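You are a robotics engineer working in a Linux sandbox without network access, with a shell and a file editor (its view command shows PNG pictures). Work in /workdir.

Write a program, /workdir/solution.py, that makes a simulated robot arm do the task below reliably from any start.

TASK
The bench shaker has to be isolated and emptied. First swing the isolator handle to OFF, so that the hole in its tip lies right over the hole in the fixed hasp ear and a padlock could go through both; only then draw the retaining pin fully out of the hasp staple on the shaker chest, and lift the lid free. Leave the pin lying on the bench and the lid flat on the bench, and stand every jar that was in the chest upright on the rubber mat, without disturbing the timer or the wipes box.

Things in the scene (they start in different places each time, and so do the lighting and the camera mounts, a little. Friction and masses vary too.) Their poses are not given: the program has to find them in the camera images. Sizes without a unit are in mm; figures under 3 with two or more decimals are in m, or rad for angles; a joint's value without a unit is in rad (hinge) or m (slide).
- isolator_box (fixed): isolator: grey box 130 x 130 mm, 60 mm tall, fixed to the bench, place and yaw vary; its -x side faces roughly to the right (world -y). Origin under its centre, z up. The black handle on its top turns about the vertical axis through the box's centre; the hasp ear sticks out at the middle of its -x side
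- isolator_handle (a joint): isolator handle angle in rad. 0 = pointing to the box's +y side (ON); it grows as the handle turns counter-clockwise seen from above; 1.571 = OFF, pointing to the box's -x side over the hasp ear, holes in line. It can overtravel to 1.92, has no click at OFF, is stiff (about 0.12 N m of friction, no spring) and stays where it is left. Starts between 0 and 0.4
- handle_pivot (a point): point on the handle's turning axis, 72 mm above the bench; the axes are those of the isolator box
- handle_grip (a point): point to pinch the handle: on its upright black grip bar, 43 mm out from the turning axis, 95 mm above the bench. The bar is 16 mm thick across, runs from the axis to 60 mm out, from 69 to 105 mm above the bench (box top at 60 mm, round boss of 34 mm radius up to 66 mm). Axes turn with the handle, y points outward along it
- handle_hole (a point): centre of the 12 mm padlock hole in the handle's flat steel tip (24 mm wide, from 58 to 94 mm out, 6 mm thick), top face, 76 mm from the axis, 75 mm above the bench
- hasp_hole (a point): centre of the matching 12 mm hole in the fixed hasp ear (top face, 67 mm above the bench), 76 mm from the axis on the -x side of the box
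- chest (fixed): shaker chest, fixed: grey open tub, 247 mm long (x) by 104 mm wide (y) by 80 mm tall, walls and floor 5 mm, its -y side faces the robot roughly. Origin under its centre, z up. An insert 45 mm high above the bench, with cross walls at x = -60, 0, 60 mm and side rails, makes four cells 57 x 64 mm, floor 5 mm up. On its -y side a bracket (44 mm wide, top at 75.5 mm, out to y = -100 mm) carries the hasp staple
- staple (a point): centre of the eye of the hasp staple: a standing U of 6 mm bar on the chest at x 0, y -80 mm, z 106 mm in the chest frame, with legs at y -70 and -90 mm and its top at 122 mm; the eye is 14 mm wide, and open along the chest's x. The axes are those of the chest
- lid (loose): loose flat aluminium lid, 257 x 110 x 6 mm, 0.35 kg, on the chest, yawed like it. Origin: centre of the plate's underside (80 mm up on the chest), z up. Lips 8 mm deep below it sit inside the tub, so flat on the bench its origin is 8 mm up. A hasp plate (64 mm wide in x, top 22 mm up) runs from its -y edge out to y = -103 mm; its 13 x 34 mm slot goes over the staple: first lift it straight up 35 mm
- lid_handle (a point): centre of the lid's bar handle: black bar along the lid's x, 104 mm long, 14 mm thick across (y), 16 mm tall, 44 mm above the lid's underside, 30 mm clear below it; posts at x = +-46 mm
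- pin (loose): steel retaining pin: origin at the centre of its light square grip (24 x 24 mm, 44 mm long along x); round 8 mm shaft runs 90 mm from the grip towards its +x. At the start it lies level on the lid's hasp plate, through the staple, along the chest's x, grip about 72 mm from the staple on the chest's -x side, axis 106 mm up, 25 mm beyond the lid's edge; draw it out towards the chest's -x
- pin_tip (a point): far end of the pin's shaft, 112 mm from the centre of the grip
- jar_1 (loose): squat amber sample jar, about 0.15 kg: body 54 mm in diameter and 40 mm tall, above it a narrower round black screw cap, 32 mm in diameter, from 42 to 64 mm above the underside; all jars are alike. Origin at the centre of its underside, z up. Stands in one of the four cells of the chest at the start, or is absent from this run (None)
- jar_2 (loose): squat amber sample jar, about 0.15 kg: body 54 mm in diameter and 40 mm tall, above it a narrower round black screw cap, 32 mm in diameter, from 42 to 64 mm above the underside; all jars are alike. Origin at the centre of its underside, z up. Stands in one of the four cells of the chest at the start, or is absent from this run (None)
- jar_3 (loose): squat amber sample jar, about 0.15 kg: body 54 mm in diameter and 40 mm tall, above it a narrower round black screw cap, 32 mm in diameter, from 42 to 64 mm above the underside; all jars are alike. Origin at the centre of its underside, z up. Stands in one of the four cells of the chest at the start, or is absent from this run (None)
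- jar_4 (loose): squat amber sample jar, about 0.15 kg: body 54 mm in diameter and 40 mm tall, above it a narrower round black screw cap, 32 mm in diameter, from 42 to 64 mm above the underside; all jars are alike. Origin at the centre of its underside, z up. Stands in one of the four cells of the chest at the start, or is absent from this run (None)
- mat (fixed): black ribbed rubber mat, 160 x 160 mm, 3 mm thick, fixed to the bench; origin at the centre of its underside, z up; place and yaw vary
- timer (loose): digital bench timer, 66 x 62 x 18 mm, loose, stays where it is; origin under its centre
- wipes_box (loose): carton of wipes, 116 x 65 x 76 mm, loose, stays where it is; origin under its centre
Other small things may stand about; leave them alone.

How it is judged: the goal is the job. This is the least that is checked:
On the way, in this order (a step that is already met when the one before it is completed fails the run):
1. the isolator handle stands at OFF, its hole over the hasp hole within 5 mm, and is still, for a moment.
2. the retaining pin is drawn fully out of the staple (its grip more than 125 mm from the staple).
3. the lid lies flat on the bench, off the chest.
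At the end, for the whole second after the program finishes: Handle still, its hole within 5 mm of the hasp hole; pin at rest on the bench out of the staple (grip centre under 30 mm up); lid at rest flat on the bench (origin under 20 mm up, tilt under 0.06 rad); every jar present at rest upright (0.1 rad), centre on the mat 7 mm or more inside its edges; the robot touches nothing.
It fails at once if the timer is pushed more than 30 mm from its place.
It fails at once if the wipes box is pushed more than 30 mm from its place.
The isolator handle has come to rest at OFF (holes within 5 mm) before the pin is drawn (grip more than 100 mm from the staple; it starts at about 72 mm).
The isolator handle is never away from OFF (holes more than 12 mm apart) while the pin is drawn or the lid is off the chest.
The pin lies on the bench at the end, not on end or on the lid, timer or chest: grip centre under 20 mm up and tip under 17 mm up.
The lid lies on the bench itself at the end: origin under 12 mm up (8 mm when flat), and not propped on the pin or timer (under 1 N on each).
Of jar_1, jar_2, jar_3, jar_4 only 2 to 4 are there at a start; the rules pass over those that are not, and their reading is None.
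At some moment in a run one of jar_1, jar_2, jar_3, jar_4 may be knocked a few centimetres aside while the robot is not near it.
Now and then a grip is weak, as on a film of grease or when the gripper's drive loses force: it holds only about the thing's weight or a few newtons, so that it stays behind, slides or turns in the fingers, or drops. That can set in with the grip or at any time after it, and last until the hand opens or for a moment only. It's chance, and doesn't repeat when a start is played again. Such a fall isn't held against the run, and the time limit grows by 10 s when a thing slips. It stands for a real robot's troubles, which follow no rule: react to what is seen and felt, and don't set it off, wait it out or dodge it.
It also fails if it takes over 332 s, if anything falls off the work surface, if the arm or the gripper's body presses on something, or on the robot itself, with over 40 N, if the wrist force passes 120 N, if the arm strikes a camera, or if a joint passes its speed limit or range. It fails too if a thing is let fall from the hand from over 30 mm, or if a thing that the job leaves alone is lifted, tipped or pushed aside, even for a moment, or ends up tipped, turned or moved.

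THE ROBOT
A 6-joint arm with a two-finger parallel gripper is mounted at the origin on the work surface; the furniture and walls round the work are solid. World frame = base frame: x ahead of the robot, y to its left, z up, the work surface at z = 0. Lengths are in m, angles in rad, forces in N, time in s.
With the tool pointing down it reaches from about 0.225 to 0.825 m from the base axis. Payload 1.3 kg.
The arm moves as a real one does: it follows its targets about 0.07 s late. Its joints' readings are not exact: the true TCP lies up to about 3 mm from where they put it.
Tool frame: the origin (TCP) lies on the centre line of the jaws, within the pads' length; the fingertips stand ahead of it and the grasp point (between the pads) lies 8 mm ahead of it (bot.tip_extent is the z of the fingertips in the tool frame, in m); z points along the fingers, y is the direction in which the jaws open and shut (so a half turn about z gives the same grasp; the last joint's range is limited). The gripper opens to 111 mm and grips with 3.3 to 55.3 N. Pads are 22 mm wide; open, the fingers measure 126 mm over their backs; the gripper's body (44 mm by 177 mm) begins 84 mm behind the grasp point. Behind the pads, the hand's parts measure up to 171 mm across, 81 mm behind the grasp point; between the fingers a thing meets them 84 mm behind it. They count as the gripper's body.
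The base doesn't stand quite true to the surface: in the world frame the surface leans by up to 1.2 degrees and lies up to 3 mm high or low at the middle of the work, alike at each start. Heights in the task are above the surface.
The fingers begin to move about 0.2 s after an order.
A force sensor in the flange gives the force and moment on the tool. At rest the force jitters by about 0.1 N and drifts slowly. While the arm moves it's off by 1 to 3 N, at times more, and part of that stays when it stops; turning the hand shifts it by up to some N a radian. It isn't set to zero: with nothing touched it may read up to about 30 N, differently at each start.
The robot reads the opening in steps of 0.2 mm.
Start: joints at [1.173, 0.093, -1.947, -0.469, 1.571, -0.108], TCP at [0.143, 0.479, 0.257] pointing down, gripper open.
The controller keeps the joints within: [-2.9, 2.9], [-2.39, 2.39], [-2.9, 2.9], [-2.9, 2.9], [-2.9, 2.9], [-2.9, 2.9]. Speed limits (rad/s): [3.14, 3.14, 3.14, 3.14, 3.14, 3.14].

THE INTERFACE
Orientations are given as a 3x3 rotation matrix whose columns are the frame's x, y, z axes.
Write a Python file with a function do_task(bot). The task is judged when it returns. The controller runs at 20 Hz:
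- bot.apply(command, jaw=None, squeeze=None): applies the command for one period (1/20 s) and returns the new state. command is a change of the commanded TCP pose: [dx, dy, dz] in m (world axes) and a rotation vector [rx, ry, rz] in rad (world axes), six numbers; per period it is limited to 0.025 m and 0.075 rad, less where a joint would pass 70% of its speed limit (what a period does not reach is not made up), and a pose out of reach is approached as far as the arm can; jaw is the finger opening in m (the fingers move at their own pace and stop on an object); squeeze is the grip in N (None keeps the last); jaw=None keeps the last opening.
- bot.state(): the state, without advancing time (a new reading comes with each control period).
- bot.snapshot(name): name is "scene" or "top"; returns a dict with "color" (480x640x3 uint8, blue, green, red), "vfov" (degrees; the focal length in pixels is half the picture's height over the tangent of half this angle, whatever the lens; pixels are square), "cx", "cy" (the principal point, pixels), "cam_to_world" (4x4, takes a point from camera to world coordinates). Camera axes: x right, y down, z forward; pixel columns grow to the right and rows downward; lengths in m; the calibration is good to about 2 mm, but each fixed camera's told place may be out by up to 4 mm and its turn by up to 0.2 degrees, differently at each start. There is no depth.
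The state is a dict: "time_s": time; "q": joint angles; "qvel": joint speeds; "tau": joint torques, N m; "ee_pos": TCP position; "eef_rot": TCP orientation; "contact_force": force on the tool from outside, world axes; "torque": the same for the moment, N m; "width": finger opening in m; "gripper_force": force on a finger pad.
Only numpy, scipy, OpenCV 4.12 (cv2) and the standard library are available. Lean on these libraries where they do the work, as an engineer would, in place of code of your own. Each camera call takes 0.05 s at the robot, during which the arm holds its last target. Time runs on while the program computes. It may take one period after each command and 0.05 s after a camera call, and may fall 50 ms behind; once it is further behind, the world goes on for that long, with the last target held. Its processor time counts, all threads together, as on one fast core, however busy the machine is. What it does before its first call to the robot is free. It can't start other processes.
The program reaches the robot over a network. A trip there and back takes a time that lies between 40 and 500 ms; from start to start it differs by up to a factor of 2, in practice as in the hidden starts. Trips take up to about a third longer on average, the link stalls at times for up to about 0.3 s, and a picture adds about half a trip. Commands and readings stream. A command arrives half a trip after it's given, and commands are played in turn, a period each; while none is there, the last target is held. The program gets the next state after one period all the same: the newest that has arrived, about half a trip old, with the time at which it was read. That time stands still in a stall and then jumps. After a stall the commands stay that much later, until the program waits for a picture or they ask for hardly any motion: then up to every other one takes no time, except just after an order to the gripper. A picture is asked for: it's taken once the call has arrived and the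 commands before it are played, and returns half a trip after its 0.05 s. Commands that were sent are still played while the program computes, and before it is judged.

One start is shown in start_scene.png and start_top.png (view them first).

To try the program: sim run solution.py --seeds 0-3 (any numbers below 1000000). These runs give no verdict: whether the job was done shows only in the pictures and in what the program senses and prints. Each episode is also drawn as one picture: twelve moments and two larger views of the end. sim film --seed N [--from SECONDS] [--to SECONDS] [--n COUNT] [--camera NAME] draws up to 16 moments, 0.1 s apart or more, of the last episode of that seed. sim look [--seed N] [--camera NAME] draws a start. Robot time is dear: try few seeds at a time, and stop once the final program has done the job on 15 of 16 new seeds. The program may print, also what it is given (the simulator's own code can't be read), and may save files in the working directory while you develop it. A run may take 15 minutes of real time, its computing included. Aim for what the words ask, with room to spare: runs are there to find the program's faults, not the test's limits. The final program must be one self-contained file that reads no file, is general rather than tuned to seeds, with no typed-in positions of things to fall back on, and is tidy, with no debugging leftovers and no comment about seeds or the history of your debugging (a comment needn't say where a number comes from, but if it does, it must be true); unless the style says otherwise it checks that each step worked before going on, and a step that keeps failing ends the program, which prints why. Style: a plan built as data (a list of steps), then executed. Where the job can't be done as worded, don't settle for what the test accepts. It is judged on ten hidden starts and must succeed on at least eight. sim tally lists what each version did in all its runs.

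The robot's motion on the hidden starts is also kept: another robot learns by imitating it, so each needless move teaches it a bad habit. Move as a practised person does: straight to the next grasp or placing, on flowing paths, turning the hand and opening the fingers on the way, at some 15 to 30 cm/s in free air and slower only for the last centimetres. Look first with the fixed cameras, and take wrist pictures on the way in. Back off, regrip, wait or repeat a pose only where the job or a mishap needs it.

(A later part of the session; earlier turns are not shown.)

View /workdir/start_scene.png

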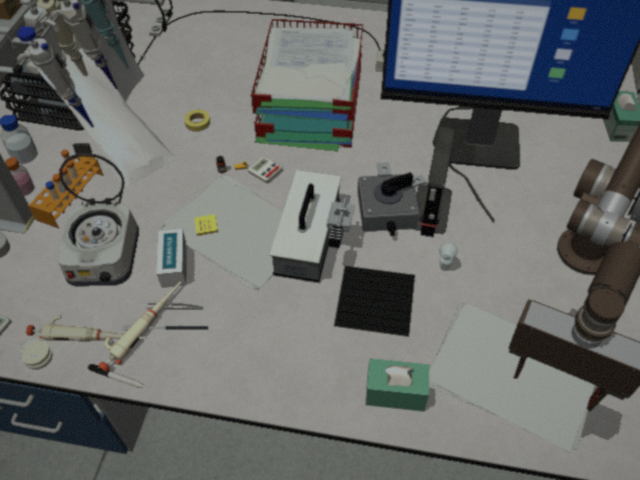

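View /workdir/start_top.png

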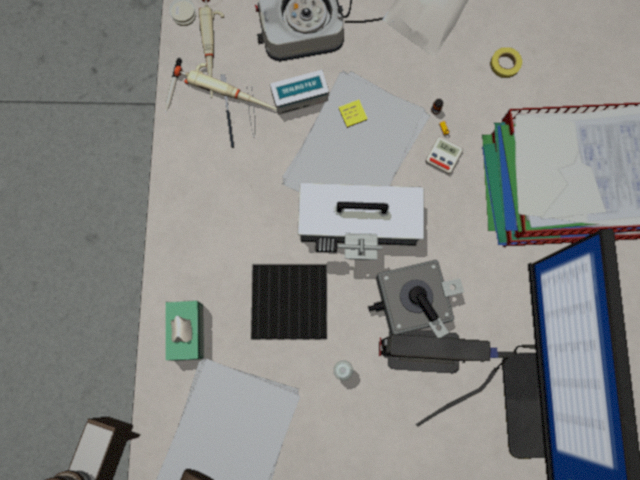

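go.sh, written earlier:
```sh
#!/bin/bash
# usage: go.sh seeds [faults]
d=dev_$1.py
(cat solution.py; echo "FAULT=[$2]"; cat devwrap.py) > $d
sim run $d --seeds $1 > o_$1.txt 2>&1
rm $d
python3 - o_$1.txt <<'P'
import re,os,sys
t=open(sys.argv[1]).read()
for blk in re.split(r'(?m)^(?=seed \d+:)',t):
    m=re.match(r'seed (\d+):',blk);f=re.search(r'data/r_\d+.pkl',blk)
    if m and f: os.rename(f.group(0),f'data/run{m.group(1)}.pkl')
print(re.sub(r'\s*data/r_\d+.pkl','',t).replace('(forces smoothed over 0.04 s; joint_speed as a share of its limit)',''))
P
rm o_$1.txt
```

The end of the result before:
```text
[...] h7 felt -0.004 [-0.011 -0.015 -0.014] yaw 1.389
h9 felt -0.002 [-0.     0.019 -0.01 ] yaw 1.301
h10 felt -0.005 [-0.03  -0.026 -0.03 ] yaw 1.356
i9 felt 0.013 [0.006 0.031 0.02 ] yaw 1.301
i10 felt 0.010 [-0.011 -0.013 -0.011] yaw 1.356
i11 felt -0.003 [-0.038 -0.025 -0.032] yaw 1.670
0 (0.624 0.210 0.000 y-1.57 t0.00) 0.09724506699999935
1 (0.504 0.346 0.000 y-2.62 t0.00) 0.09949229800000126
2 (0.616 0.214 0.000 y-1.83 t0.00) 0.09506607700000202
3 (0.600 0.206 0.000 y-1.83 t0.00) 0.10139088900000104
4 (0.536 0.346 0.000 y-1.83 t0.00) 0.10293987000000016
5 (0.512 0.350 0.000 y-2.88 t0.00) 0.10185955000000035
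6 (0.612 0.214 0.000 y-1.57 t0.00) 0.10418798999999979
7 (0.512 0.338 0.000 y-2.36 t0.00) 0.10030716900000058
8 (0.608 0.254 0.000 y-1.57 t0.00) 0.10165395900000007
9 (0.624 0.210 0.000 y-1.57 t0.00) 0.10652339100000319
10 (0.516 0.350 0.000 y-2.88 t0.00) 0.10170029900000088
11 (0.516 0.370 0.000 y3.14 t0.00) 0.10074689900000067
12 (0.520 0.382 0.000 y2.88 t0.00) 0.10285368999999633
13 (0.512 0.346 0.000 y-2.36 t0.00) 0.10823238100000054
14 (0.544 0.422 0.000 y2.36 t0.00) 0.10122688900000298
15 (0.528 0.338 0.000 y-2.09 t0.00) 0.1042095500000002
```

```bash
cd /workdir && grep -n "0.0005, 0.0005" p4_job.py; wc -l p*.py; cat go.sh; cat p4_job.py
```

```bash
cd /workdir && cat p1_geom.py p3_arm.py
```

```bash
cd /workdir && cat p2_vision.py; cat devwrap.py
```

```text
98:        self.handle = fit(views, lambda v: solids(*v)[-2:], [*centre[:2], angle], [0.0005, 0.0005, 0.2])[2]
  141 p1_geom.py
  418 p2_vision.py
  186 p3_arm.py
  598 p4_job.py
   44 p4_try.py
   11 pics.py
   44 probe.py
 1442 total
#!/bin/bash
# usage: go.sh seeds [faults]
d=dev_$1.py
(cat solution.py; echo "FAULT=[$2]"; cat devwrap.py) > $d
sim run $d --seeds $1 > o_$1.txt 2>&1
rm $d
python3 - o_$1.txt <<'P'
import re,os,sys
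t=open(sys.argv[1]).read()
for blk in re.split(r'(?m)^(?=seed \d+:)',t):
    m=re.match(r'seed (\d+):',blk);f=re.search(r'data/r_\d+.pkl',blk)
    if m and f: os.rename(f.group(0),f'data/run{m.group(1)}.pkl')
print(re.sub(r'\s*data/r_\d+.pkl','',t).replace('(forces smoothed over 0.04 s; joint_speed as a share of its limit)',''))
P
rm o_$1.txt


# ---------------------------------------------------------------- what is known of the bench
OFF = np.pi / 2
HANDLE_TOLERANCE = 0.055                     # 4.2 mm between the holes
STAPLE = np.array([0.0, -0.080, 0.106])
CELLS = [np.array([x, 0.0, 0.005]) for x in (-0.09, -0.03, 0.03, 0.09)]
MAT_TOP = 0.003
CLUTTER_HEIGHT = 0.19                        # allowed for things of which only the outline is known
JAR_MIDDLE = 0.024 * UP
SLOTS = [np.array([x, y, MAT_TOP]) for x, y in product((-0.035, 0.035), repeat=2)]
FINGERTIPS = 0.011                           # ahead of the grasp point
JAR_GRIP = 0.056                             # grasp point above a jar's underside
X, Y = np.eye(3)[:2]

# Footprints as rectangles (x0, x1, y0, y1).
MAT_AREA = [(-0.08, 0.08, -0.08, 0.08)]
LID_AREA = [(-0.129, 0.129, -0.055, 0.055), (-0.032, 0.032, -0.103, 0.0)]
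PIN_AREA = [(-0.022, 0.022, -0.012, 0.012), (0.0, 0.112, -0.004, 0.004)]
FINGERS_AREA = [(-0.012, 0.012, -0.028, 0.028)]
BODY_AREA = [(-0.022, 0.022, -0.089, 0.089)]
RIGHTING_AREA = [(-0.028, 0.03, -0.028, 0.028)]
LEANING_FINGERS_AREA = [(-0.045, 0.02, -0.045, 0.045)]
LEANING_BODY_AREA = [(-0.1, -0.045, -0.09, 0.09)]


def grown(area, by):
    return [(x0 - by, x1 + by, y0 - by, y1 + by) for x0, x1, y0, y1 in area]


class Cell:
    """The arm, the cameras and the poses of the things as last seen or left."""

    def __init__(self, bot):
        self.bot = bot
        views = [View(bot.snapshot(name)) for name in ("top", "scene")]
        v = survey(views)
        self.first_views = views
        self.corrections = dict(zip(("top", "scene"), v[11:].reshape(2, 6)))
        self.mat, self.isolator, self.chest = (frame(x, y, 0, yaw) for x, y, yaw in (v[:3], v[3:6], v[7:10]))
        self.handle = v[6]
        self.pin = self.chest @ frame(v[10], *PIN_SEAT[1:])
        self.lid = self.chest @ frame(z=LID_SEAT)
        self.jars = []                       # filled once the chest is open
        self.lid_confirmed = self.inspected = False
        self.failed_grasps = Counter()
        self.space = FreeSpace(views[0])
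        self.pin_place = self.choose_pin_place()
        self.lid_place = self.choose_lid_place(self.pin_place)
        if self.lid_place is None:
            raise StepFailed("there is no free place for the lid")
        self.arm = Arm(bot)

    def look(self, name):
        return View(self.bot.snapshot(name), self.corrections[name])

    # -- states of the job
    def handle_is_off(self):
        return abs(self.handle - OFF) < HANDLE_TOLERANCE

    def pin_is_down(self):
        level = self.pin[2, 3] < 0.02 and carry(self.pin, 0.112 * X)[2] < 0.02
        in_the_way = (self.space.overlap(self.pin, PIN_AREA, self.mat, MAT_AREA)
                      or not self.lid_is_down() and self.pin_is_in_lid_place())
        return level and not in_the_way or self.lid_covers_pin()

    def pin_is_in_lid_place(self):
        return self.space.overlap(self.pin, grown(PIN_AREA, 0.003), self.lid_place, LID_AREA)

    def lid_covers_pin(self):
        return (self.pin[2, 3] < 0.03 and apart(self.lid, self.chest) > 0.05
                and self.space.overlap(self.pin, PIN_AREA, self.lid, LID_AREA))

    def lid_is_down(self):
        off_bench = self.space.cover(self.lid, grown(LID_AREA[:1], -0.006)) & ~self.space.bare
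        return self.lid[2, 3] < 0.012 and tilt(self.lid) < 0.03 and not off_bench.any() and not self.lid_covers_pin()

    def in_chest(self, jar):
        return np.all(abs(within(self.chest, jar[:3, 3])[:2]) < (0.12, 0.045))

    def on_mat(self, jar):
        return (abs(within(self.mat, jar[:3, 3])[:2]).max() < 0.056
                and tilt(jar) < 0.1 and jar[2, 3] < 0.01)

    def no_jar_has_fallen(self):
        return all(tilt(jar) < 0.7 for jar in self.jars)

    def jars_are_placed(self):
        return bool(self.jars) and all(map(self.on_mat, self.jars))

    # -- looking
    def measure_handle(self, views):
        def solids(x, y, angle):
            return isolator_solids(x, y, heading(self.isolator), angle)
        centre = self.isolator[:3, 3]
        angles = [(a,) for a in np.arange(0, 1.95, 0.1)]
        _, (_, _, angle) = search(views[0], lambda *v: solids(*v)[-2:], centre, 0.003, angles, 0.09)
        self.handle = fit(views, lambda v: solids(*v)[-2:], [*centre[:2], angle], [0.0005, 0.0005, 0.2])[2]

    def ground_height(self, point):
        """Height of the chest's floor, the mat or the bench under this point."""
        if self.in_chest(frame(*point[:2])):
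            return CELLS[0][2]
        return MAT_TOP if abs(within(self.mat, point)[:2]).max() < 0.08 else 0.0

    def standing_jar(self, view, point):
        """Score and pose of a jar that stands near this point."""
        return see_jar_amber(view, frame(*point[:2], self.ground_height(point)), 0.012)

    def jar_spots(self, top, known=()):
        """Places within reach that show the amber of a jar other than the known ones."""
        spots = amber_spots(top, self.first_views[0], [s for jar in known for s in placed(JAR, jar)])
        return [point for point in spots if 0.2 < np.linalg.norm(point[:2]) < 0.9]

    def jars_in_cells(self, top, least=0.72):
        found = [self.standing_jar(top, carry(self.chest, cell)) for cell in CELLS]
        return [jar for score, jar in found if score > least]

    def track_jars(self, top, in_hand):
        """Update the jars outside the chest that are in plain sight."""
        found = [self.standing_jar(top, point) for point in self.jar_spots(top)]
        seen = [jar for score, jar in found
                if score > 0.8 and not self.in_chest(jar) and apart(jar, self.jars[in_hand]) > 0.03]
        known = [i for i, jar in enumerate(self.jars) if i != in_hand and not self.in_chest(jar)]
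        if seen and known:
            distances = np.array([[apart(self.jars[i], jar) for jar in seen] for i in known])
            for row, column in zip(*linear_sum_assignment(np.sqrt(distances))):
                self.jars[known[row]] = seen[column]

    def find_pin(self, views):
        """Update the pin's pose, wherever it has fallen."""
        (score, pose), (side_score, _) = (see_pin(view, self.pin, 0.004) for view in views)
        if score > 0.75 and side_score > 0.5:
            self.pin = pose
            return
        centre = self.chest @ frame(-0.15, -0.04, 0.05)
        rough = [see_pin(views[0], centre @ frame(yaw=yaw), 0.25) for yaw in np.arange(0, np.pi, np.pi / 24)]
        score, pose = best_settled(views, see_pin, rough, np.zeros(3), [(UP, 0.15), (Y, 0.4)])
        if score < 0.65:
            if self.lid_covers_pin():
                return
            raise StepFailed("the pin cannot be seen")
        grip = pose[:3, 3]
        x, y, z = within(self.chest, grip) - STAPLE
        if -0.125 < x < -0.04 and abs(y) < 0.025 and z > -0.04:             # still through the staple
            yaw, pitch = np.arctan2(-y, -x), np.clip(np.arctan2(z - 0.003, -x), -0.3, 0)
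            self.pin = pose_of(*grip, heading(self.chest) + yaw, pitch)
            return

        def evidence(option):
            same_way = option[:3, 0] @ self.pin[:3, 0] > 0
            return (1.5 if same_way else 1) * sum(map(shaft_evidence, views, self.first_views, [option] * 2))
        lying = grip[2] < 0.02
        yaws = heading(pose) + np.add.outer([0, np.pi], np.linspace(-0.09, 0.09, 7)).ravel()
        pitches = [0.0] if lying else np.arcsin(pose[2, 0]) * np.array([-1, 0, 1])
        self.pin = max((pose_of(*grip[:2], 0.012 if lying else grip[2], yaw, pitch)
                        for yaw, pitch in product(yaws, pitches)), key=evidence)

    def find_lid(self, views):
        """Update the lid's pose, wherever it has fallen."""
        (score, pose), (side_score, _) = (see_lid(view, self.lid, 0.004) for view in views)
        if score > 0.7 and side_score > 0.7:
            self.lid = refine(views, LID, pose, [0.003, 0.003, 0.002, 0.05, 0.03, 0.03])
        else:
            centre = self.chest @ frame(-0.15, 0, 0.04)
            rough = [see_lid(views[0], centre @ frame(yaw=yaw), 0.25, 2) for yaw in np.linspace(-1.2, 1.2, 17)]
            score, pose = best_settled(views, see_lid, rough, 0.044 * UP, [(UP, 0.1), (Y, 0.4), (X, 0.5)])
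            if score < 0.55:
                raise StepFailed("the lid cannot be seen")
            self.lid = refine(views, LID, pose, [0.004, 0.004, 0.004, 0.05, 0.1, 0.1])
        if self.lid[2, 3] < 0.018 and tilt(self.lid) < 0.15:
            self.lid = frame(*self.lid[:2, 3], 0.008, heading(self.lid))

    def find_jars(self, views):
        """All the jars, whether they stand, lean or lie."""
        jars = self.jars_in_cells(views[0], 0.82)
        for point in self.jar_spots(views[0], jars):
            if all(np.linalg.norm(carry(jar, JAR_MIDDLE)[:2] - point[:2]) > 0.04 for jar in jars):
                score, jar = self.find_jar(views, point)
                if score > 0.55:
                    jars.append(jar)
        if len(jars) < max(len(self.jars), 1):
            raise StepFailed("a jar cannot be seen")
        self.jars = jars

    def find_jar(self, views, point):
        """Score and pose of the jar near this point."""
        score, jar = self.standing_jar(views[0], point)
        if score > 0.85 and see_jar_amber(views[1], jar, 0.004)[0] > 0.65:
            return score, jar

        def posed(height, yaw, lean):
            return pose_of(*point[:2], self.ground_height(point) + height, yaw, lean) @ frame(*-JAR_MIDDLE)
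        at_rest = [posed(0.024, 0, 0), posed(0.04, 0, np.pi)]
        at_rest += [posed(0.027, yaw, np.pi / 2) for yaw in np.arange(0, 2 * np.pi, np.pi / 18)]
        score, jar = best_of(rate(views, see_jar, pose, 0.025) for pose in at_rest)
        rough = [see_jar(views[0], posed(0.035, yaw, lean), 0.025)
                 for yaw, lean in product(np.arange(0, 2 * np.pi, np.pi / 6), (0.3, 0.8, 1.3, 1.8, 2.4))]
        propped = best_settled(views, see_jar, rough, JAR_MIDDLE, [(X, 0.3), (Y, 0.3)])
        return propped if propped[0] > score + 0.06 else (score, jar)

    def inspect(self):
        """Find everything anew, with the arm out of the way."""
        views = [self.look("top"), self.look("scene")]
        self.measure_handle(views)
        self.find_lid(views)
        self.find_pin(views)
        if self.lid_is_down():
            self.lid_confirmed = True
            self.find_jars(views)
        elif self.pin_is_in_lid_place():
            place = self.choose_lid_place(self.pin)
            self.lid_place = self.choose_lid_place(self.pin_place) if place is None else place

    # -- planning
    def choose_pin_place(self):
        """A free place for the pin, straight on from where it is drawn."""
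        space = self.space
        low = space.bare | space.cover(self.mat, grown(MAT_AREA, 0.015))
        place = space.spot([(space.bare, PIN_AREA + FINGERS_AREA), (low, BODY_AREA)], self.pin @ frame(-0.2),
                           heading(self.chest) + np.linspace(-0.3, 0.3, 7), 0.004)
        if place is None:
            raise StepFailed("there is no free place for the pin")
        return at_height(place, 0.012)

    def choose_lid_place(self, pin):
        """A free place for the lid with the pin lying at this pose, or None."""
        free = self.space.bare & ~self.space.cover(pin, grown(PIN_AREA, 0.006))
        place = self.space.spot([(free, LID_AREA)], self.chest,
                                heading(self.chest) + np.linspace(-0.6, 0.6, 13), 0.014)
        return None if place is None else at_height(place, 0.008)

    def choose_righting_place(self, index):
        """A place for fallen jar number `index`, with room on its -x side for the leaning hand."""
        heights, clutter = self.surroundings(index)
        needs = [(self.space.bare & (heights == 0), RIGHTING_AREA),
                 (~clutter & (heights < 0.035), LEANING_FINGERS_AREA),
                 (~clutter & (heights < 0.064), LEANING_BODY_AREA)]
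        place = self.space.spot(needs, self.pin_place, np.arange(0, 2 * np.pi, np.pi / 12), 0.016, leaning=True)
        if place is None:
            raise StepFailed("there is no room to stand the fallen jar up")
        return place

    def mat_spot(self, moving):
        """Where on the mat jar number `moving` can stand, or None."""
        others = [jar for i, jar in enumerate(self.jars) if i != moving]

        def room(spot):
            return min([1.0] + [apart(spot, jar) for jar in others])
        slots = sorted((self.mat @ frame(*slot) for slot in SLOTS), key=lambda s: -apart(s, self.chest))
        steps = np.linspace(-0.048, 0.048, 13)
        gap = max((self.mat @ frame(x, y, MAT_TOP) for x, y in product(steps, steps)), key=room)
        return next((spot for spot in slots + [gap] if room(spot) > 0.062), None)

    def next_jar(self):
        """The jar to move now: the nearest that is not on the mat, or one that is in its way."""
        waiting = [i for i, jar in enumerate(self.jars) if not self.on_mat(jar)]
        index = min(waiting, key=lambda i: (not self.in_chest(self.jars[i]), apart(self.jars[i], self.arm.pose)))
        if self.mat_spot(index) is not None:
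            return index
        return min(range(len(self.jars)), key=lambda i: apart(self.jars[i], self.mat))

    def surroundings(self, moving):
        """Heights of the known things but jar number `moving`, and a mask of other clutter."""
        solids = (placed(CHEST_FITTINGS, self.chest) + placed(ISOLATOR + CABLE_GLAND, self.isolator)
                  + placed(HANDLE, self.isolator @ frame(yaw=self.handle))
                  + placed(LID, self.lid) + placed(PIN, self.pin))
        for i, jar in enumerate(self.jars):
            solids += placed(JAR, jar) if i != moving else []
        known = (self.space.cover(self.mat, grown(MAT_AREA, 0.012))
                 | self.space.cover(self.isolator, [(-0.11, 0.11, -0.085, 0.085)])
                 | self.space.cover(self.chest, grown(LID_AREA, 0.035)))
        return self.space.heights(solids), ~(self.space.flat | known)

    def roomiest(self, moving, options):
        """Of the (grasp, opening, cost, ...) options, the cheapest once clashes are counted in."""
        heights, clutter = self.surroundings(moving)
        body = list(product((-0.024, 0, 0.024), np.linspace(-0.09, 0.09, 31), [-0.081]))

        def cost(option):
            grasp, opening, extra = option[:3]
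            sides = np.outer([-1, 1], opening / 2 + np.array([0, 0.004, 0.009])).ravel()
            fingers = list(product((-0.012, 0, 0.012), sides, (FINGERTIPS, -0.015, -0.045)))
            points = carry(grasp, body + fingers)
            cells = tuple(self.space.cells(points).T)
            wrist = wrist_underside(grasp)
            return (extra + 3 * np.sum(points[:, 2] < heights[cells])
                    + np.sum(clutter[cells] * np.where(points[:, 2] < 0.1, 1, 0.2))
                    + 50 * np.any(clutter[tuple(self.space.cells(wrist).T)] & (wrist[:, 2] < CLUTTER_HEIGHT)))
        return min(options, key=cost)

    def cap_grasp(self, index):
        """Grasp of a standing or leaning jar's cap, turned so that the fingers have room."""
        jar = self.jars[index]
        base = frame(*jar[:3, 3]) @ turn(lean_towards(jar[:3, 2]))
        turns = [0] if self.in_chest(jar) and tilt(jar) == 0 else np.linspace(-1.5, 1.5, 13)
        grasps = [(facing(base @ hand(JAR_GRIP * UP, heading(self.chest) + a)), 0.054, abs(a)) for a in turns]
        return self.roomiest(index, grasps)[0]

    def clearance(self, a, b, radius):
        """Height at which a thing of this radius clears all that lies between poses a and b."""
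        obstacles = [(carry(self.chest, STAPLE), 0.015, 0.122), (self.isolator[:3, 3], 0.06, 0.105)]
        obstacles += [(carry(self.lid, x * X), 0.03, self.lid[2, 3] + 0.052) for x in (-0.04, 0, 0.04)]
        line = np.linspace(a[:2, 3], b[:2, 3], 40)
        return max([0.11] + [top + 0.015 for point, size, top in obstacles
                             if np.linalg.norm(line - point[:2], axis=1).min() < size + radius + 0.015])


# ---------------------------------------------------------------- the steps
def back(pose, distance):
    """The pose drawn back along the fingers."""
    return pose @ frame(z=-distance)


def facing(pose):
    """Of the two equal grasps, half a turn apart, the one that keeps the wrist as it mostly is."""
    return pose if abs(wrap(heading(pose) - bearing(pose) - 0.8)) <= np.pi / 2 else pose @ frame(yaw=np.pi)


def transfer(thing, place, grip):
    """Hand poses to take a thing at the point `grip` and to put it at its place."""
    target = facing(place @ hand(grip, 0))
    return thing @ np.linalg.inv(place) @ target, target


def reach(cell, grasp, opening, height=0.0, wary=False):
    """Up, across and down onto a grasp in one movement, setting the fingers on the way.

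    The last stretch to a thing that has fallen is `wary`: slow enough to stop at a touch.
    """
    arm = cell.arm
    if not 0.23 < np.linalg.norm(grasp[:2, 3]) < 0.82:
        raise StepFailed("it is out of reach")
    arm.jaw = opening
    entry = back(grasp, max(0.035, 0.1 - grasp[2, 3]) if wary else 0.02)
    vias = [Via(entry, FREE, 0.003), Via(grasp, TOUCH if wary else NEAR)]
    if apart(arm.pose, entry) > 0.01:
        height = max(height, cell.clearance(arm.pose, grasp, 0.04) + FINGERTIPS + 0.01, entry[2, 3] + 0.03)
        rising = arm.pose[2, 3] < height - 0.02
        vias.insert(0, Via(at_height(entry, height), FREE, min(height - entry[2, 3], 0.04 if rising else 0.1)))
        if rising:
            vias.insert(0, Via(at_height(arm.pose, height), FREE, 0.04))
    if wary:
        arm.move(vias, limit=15, dwell=0.3)
    else:
        arm.move(vias)


def lower(target, height):
    """Waypoints across at this height and gently down to the target."""
    return [Via(at_height(target, height), FREE, np.clip(height - target[2, 3] - 0.025, 0.005, 0.05)),
            Via(shifted(target, 0.012 * UP), FREE, 0.003), Via(target, TOUCH)]


def take_to(cell, vias, opening, seated):
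    """Carry the thing in hand along the waypoints and let go. Returns whether it got there.

    If the grip on a `seated` thing fades or slips while the hand still rises straight up, the
    thing is put back or has stayed in its place, and the fingers just open for a new grip.
    """
    arm, start = cell.arm, cell.arm.pose

    def fading():
        return (seated and apart(arm.pose, start) < 0.001
                and arm.state["gripper_force"] < 0.75 * arm.squeeze)
    try:
        if arm.move(vias, until=fading):
            arm.release(opening)
            return True
        arm.hold(0.3)
        arm.move([Via(shifted(start, 0.02 * UP), NEAR, 0.002), Via(start, TOUCH)])
    except Slipped as slip:
        if not seated or apart(slip.pose, start) > 0.01 or slip.pose[2, 3] > start[2, 3] + 0.045:
            raise
    print("the grip did not hold; gripping again")
    arm.open(opening)
    arm.hold(0.25)
    return False


def swing_handle(cell):
    arm = cell.arm
    sideways = []                            # (direction across the bar, the hand's deviation along it)

    def grasp(angle):
        # High on the bar, so that the gripper's body passes over what stands round the box.
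        return hand(carry(cell.isolator @ frame(yaw=angle), [0, 0.043, 0.104]),
                    heading(cell.isolator) + angle - np.pi / 2)

    def follow():
        """The bar pulls the hand onto its true circle: move the targets there too."""
        felt = arm.felt
        planned = grasp(wrap(heading(felt) - heading(cell.isolator) + np.pi / 2))
        deviation = np.clip(felt[:2, 3] - planned[:2, 3], -0.01, 0.01)
        arm.offset[:2] += 0.2 * (0.9 * deviation - arm.offset[:2])
        sideways.append(np.r_[planned[:2, 1], planned[:2, 1] @ deviation])

    before = arm.offset[:2].copy()
    reach(cell, grasp(cell.handle), 0.048, height=0.24)
    arm.close(40)
    arm.confirm_grip(0.016)
    arc = np.linspace(cell.handle, OFF + 0.02, 12)[1:]           # the bar lags the hand a little
    arm.move([Via(grasp(angle), 0.24, 0.02) for angle in arc], each=follow, limit=45)
    arm.hold(0.2, each=follow)
    square_in_fingers = abs(arm.state["width"] - 0.016) < 0.001
    arm.release(0.048)
    arm.hold(0.25)
    if not square_in_fingers:
        raise StepFailed("the bar turned in the fingers")
    cell.handle = OFF
    # The deviations across the bar tell how far the cameras and the arm disagree.
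    rows = np.vstack([sideways, np.c_[np.eye(2), before]])
    learned = np.linalg.lstsq(rows[:, :2], rows[:, 2], rcond=None)[0]
    arm.pose = shifted(arm.pose, np.r_[arm.offset[:2] - learned, 0])
    arm.offset[:2] = learned


def remove_pin(cell):
    arm, pin = cell.arm, cell.pin
    place = cell.pin_place
    if pin[:3, 0] @ place[:3, 0] < 0:
        place = place @ frame(0.09, yaw=np.pi)
    staple = within(pin, carry(cell.chest, STAPLE))
    in_staple = 0 < staple[0] < 0.13 and np.linalg.norm(staple[1:]) < 0.02
    fallen = not in_staple or tilt(pin) > 0.05
    # The fingertips stay above the bench, or above the lid's edge while the pin is beside it.
    grasp, target = transfer(pin, place, max(0.004, 0.101 - pin[2, 3] if in_staple else 0) * UP)
    reach(cell, grasp, 0.04 if fallen else 0.048, wary=fallen)
    arm.close(20)
    if in_staple:
        cell.measure_handle([cell.look("top")])
        if not cell.handle_is_off():
            raise StepFailed("the handle is not at OFF")
        first = Via(shifted(grasp, (staple[0] - 0.155) * pin[:3, 0]), 0.15, 0.02)
    else:
        first = Via(at_height(grasp, max(cell.clearance(grasp, target, 0.03), grasp[2, 3] + 0.03)), FREE, 0.03)
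    arm.confirm_grip(0.024)
    take_to(cell, [first] + lower(target, first.pose[2, 3]), 0.042, seated=False)
    arm.hold(0.2)
    cell.pin = place


def remove_lid(cell):
    arm = cell.arm
    seated = apart(cell.lid, cell.chest) < 0.005 and tilt(cell.lid) < 0.05
    grasp, target = transfer(cell.lid, cell.lid_place, 0.044 * UP)
    reach(cell, grasp, 0.042, wary=not seated)
    arm.close(25)
    if seated and see_pin(cell.look("top"), cell.pin, 0.008)[0] < 0.6:
        raise StepFailed("the pin is not where it was laid")
    arm.confirm_grip(0.014)
    height = grasp[2, 3] + 0.066 if cell.lid[2, 3] < 0.02 else max(grasp[2, 3] + 0.066, 0.19)
    lift = [Via(shifted(grasp, 0.036 * UP), NEAR, 0.002), Via(at_height(grasp, height), FREE, 0.025)]
    if not take_to(cell, lift + lower(target, height), 0.054, seated):
        return
    cell.lid, cell.lid_confirmed = cell.lid_place, False
    top = cell.look("top")
    cell.jars = cell.jars or cell.jars_in_cells(top)
    if not cell.jars:
        raise StepFailed("no jar is to be seen in the chest")


def move_jar(cell):
    arm = cell.arm
    index = cell.next_jar()
    jar = cell.jars[index]
    grasp = cell.cap_grasp(index)
    reach(cell, grasp, 0.054, wary=tilt(jar) > 0)
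    arm.close(15)
    top = cell.look("top")
    if not cell.lid_confirmed and see_lid(top, cell.lid, 0.008)[0] < 0.6:
        raise StepFailed("the lid is not where it was laid")
    cell.lid_confirmed = True
    cell.track_jars(top, index)
    spot = cell.mat_spot(index)
    if spot is None:
        raise StepFailed("there is no room on the mat")
    arm.confirm_grip(0.032)
    target = facing(hand(spot[:3, 3] + JAR_GRIP * UP, heading(cell.chest)))
    height = max(cell.clearance(grasp, target, 0.027) + JAR_GRIP, grasp[2, 3] + 0.05)
    out = back(grasp, 0.035)
    lift = [Via(out, NEAR, 0.002), Via(at_height(out, height), FREE, 0.04)]
    if take_to(cell, lift + lower(target, height), 0.054, seated=cell.in_chest(jar) and tilt(jar) == 0):
        cell.jars[index] = spot
        left = sum(cell.in_chest(jar) and tilt(jar) == 0 for jar in cell.jars)
        if len(cell.jars_in_cells(cell.look("top"))) != left:
            raise StepFailed("the chest does not hold the jars it should")


def right_jar(cell):
    """Take a fallen jar to a free place and lean the hand over, so that it rocks onto its base.

    A jar that cannot be stood up in one go is laid on its side there for a second round.
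    """
    arm = cell.arm
    index = max(range(len(cell.jars)), key=lambda i: tilt(cell.jars[i]))
    jar = cell.jars[index]
    place = cell.choose_righting_place(index)
    upturned = tilt(jar) > 2.8
    capwards = heading(cell.chest) + np.pi if upturned else np.arctan2(jar[1, 2], jar[0, 2])

    def option(along, width, lean, cost, by_ends=False):
        """A grasp this far along the jar's axis, with the hand leaning towards the cap."""
        base = frame(*carry(jar, along * UP), capwards)
        grasp = base @ turn(lean * Y) @ hand(0.004 * UP, np.pi / 2 * by_ends)
        cost += 20 * cell.failed_grasps[along, lean]
        swing = 0 if by_ends else min(tilt(jar), lean + 0.85)
        return grasp, width + 0.014, cost, (along, lean), base, width, swing

    options = [option(0.01, 0.054, 0, 0)] if upturned else [
        option(0.02, 0.054, 0.3, 0), option(0.057, 0.032, 0.3, 1), option(0.033, 0.054, 0.3, 2),
        option(0.057, 0.032, 0, 3), option(0.02, 0.054, 0, 4), option(0.032, 0.064, 0, 6, by_ends=True)]
    grasp, opening, _, kind, base, width, swing = cell.roomiest(index, options)

    def winding(hand_pose):
        """The larger angle of the last joint, at the grasp or at the place."""
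        return max(abs(hand_angles(T)[0] - bearing(T)) for T in (hand_pose, place @ np.linalg.inv(base) @ hand_pose))

    grasps = [grasp, grasp @ frame(yaw=np.pi)]
    if min(map(winding, grasps)) > 2.4:                          # too far to turn in one go
        place, swing = place @ frame(yaw=np.pi / 2), 0
    grasp = min(grasps, key=winding)
    above = at_height(place, 0.16) @ np.linalg.inv(base) @ grasp
    motion = place @ turn(-swing * Y) @ np.linalg.inv(base)
    lowest = min(end[:, 2].min() for solid in placed(JAR, motion @ jar) for end in solid[:2])
    target = shifted(motion @ grasp, (0.003 - lowest) * UP)
    over = shifted(target, 0.06 * UP)

    try:
        reach(cell, grasp, opening, wary=True)
        arm.close(30)
        arm.confirm_grip(width)
    except StepFailed:
        cell.failed_grasps[kind] += 1
        raise
    out = back(grasp, 0.03)
    arm.move([Via(out, NEAR, 0.002), Via(at_height(out, 0.17)), Via(above)])
    arm.move([Via(over, 0.2, 0.02), Via(shifted(target, 0.015 * UP), NEAR, 0.003), Via(target, TOUCH)])
    arm.release(0.078)
    arm.hold(0.7)
    arm.move([Via(over, NEAR, 0.02), Via(above, 0.2)])
    withdraw(cell)


def lift_clear(cell):
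    """Raise the hand off the last jar and see that every jar stands where it should."""
    cell.arm.move([Via(at_height(cell.arm.pose, 0.17))])
    side = cell.look("scene")
    if min(see_jar_amber(side, jar, 0.008)[0] for jar in cell.jars) < 0.7:
        raise StepFailed("a jar is not where it was put")
    cell.inspected = True


def withdraw(cell):
    """Let go, leave the cameras a clear view and look at everything."""
    arm = cell.arm
    if arm.jaw == 0.0:
        width = arm.state["width"]
        arm.open(min(max(width + 0.02, 0.048), 0.11))
        arm.hold(0.25 if width > 0.01 else 0)
    arm.move([Via(at_height(arm.pose, 0.24), FREE, 0.06), Via(START)], limit=np.inf)
    cell.inspect()
    cell.inspected = True


Step = namedtuple("Step", "name is_done run tries")
PLAN = [
    Step("swing the isolator handle to OFF", Cell.handle_is_off, swing_handle, 4),
    Step("draw the pin and lay it on the bench", Cell.pin_is_down, remove_pin, 6),
    Step("lift the lid off and lay it on the bench", Cell.lid_is_down, remove_lid, 6),
    Step("right a jar that has fallen over", Cell.no_jar_has_fallen, right_jar, 5),
    Step("stand a jar on the mat", Cell.jars_are_placed, move_jar, 12),
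    Step("lift the hand clear and check the jars", lambda cell: cell.inspected, lift_clear, 4),
]


def execute(plan, cell):
    """Run the first step that is not done, until all are."""
    tries, trouble = Counter(), "it did not have its effect"
    while step := next((s for s in plan if not s.is_done(cell)), None):
        tries[step.name] += 1
        if tries[step.name] > step.tries:
            raise StepFailed(f"could not {step.name} in {step.tries} tries: {trouble}")
        cell.inspected = False
        try:
            step.run(cell)
        except StepFailed as failure:
            trouble = str(failure)
            print(f"{step.name}: {trouble}")
            withdraw(cell)


def do_task(bot):
    try:
        execute(PLAN, Cell(bot))
        print("done")
    except StepFailed as failure:
        print(f"stopped: {failure}")
```

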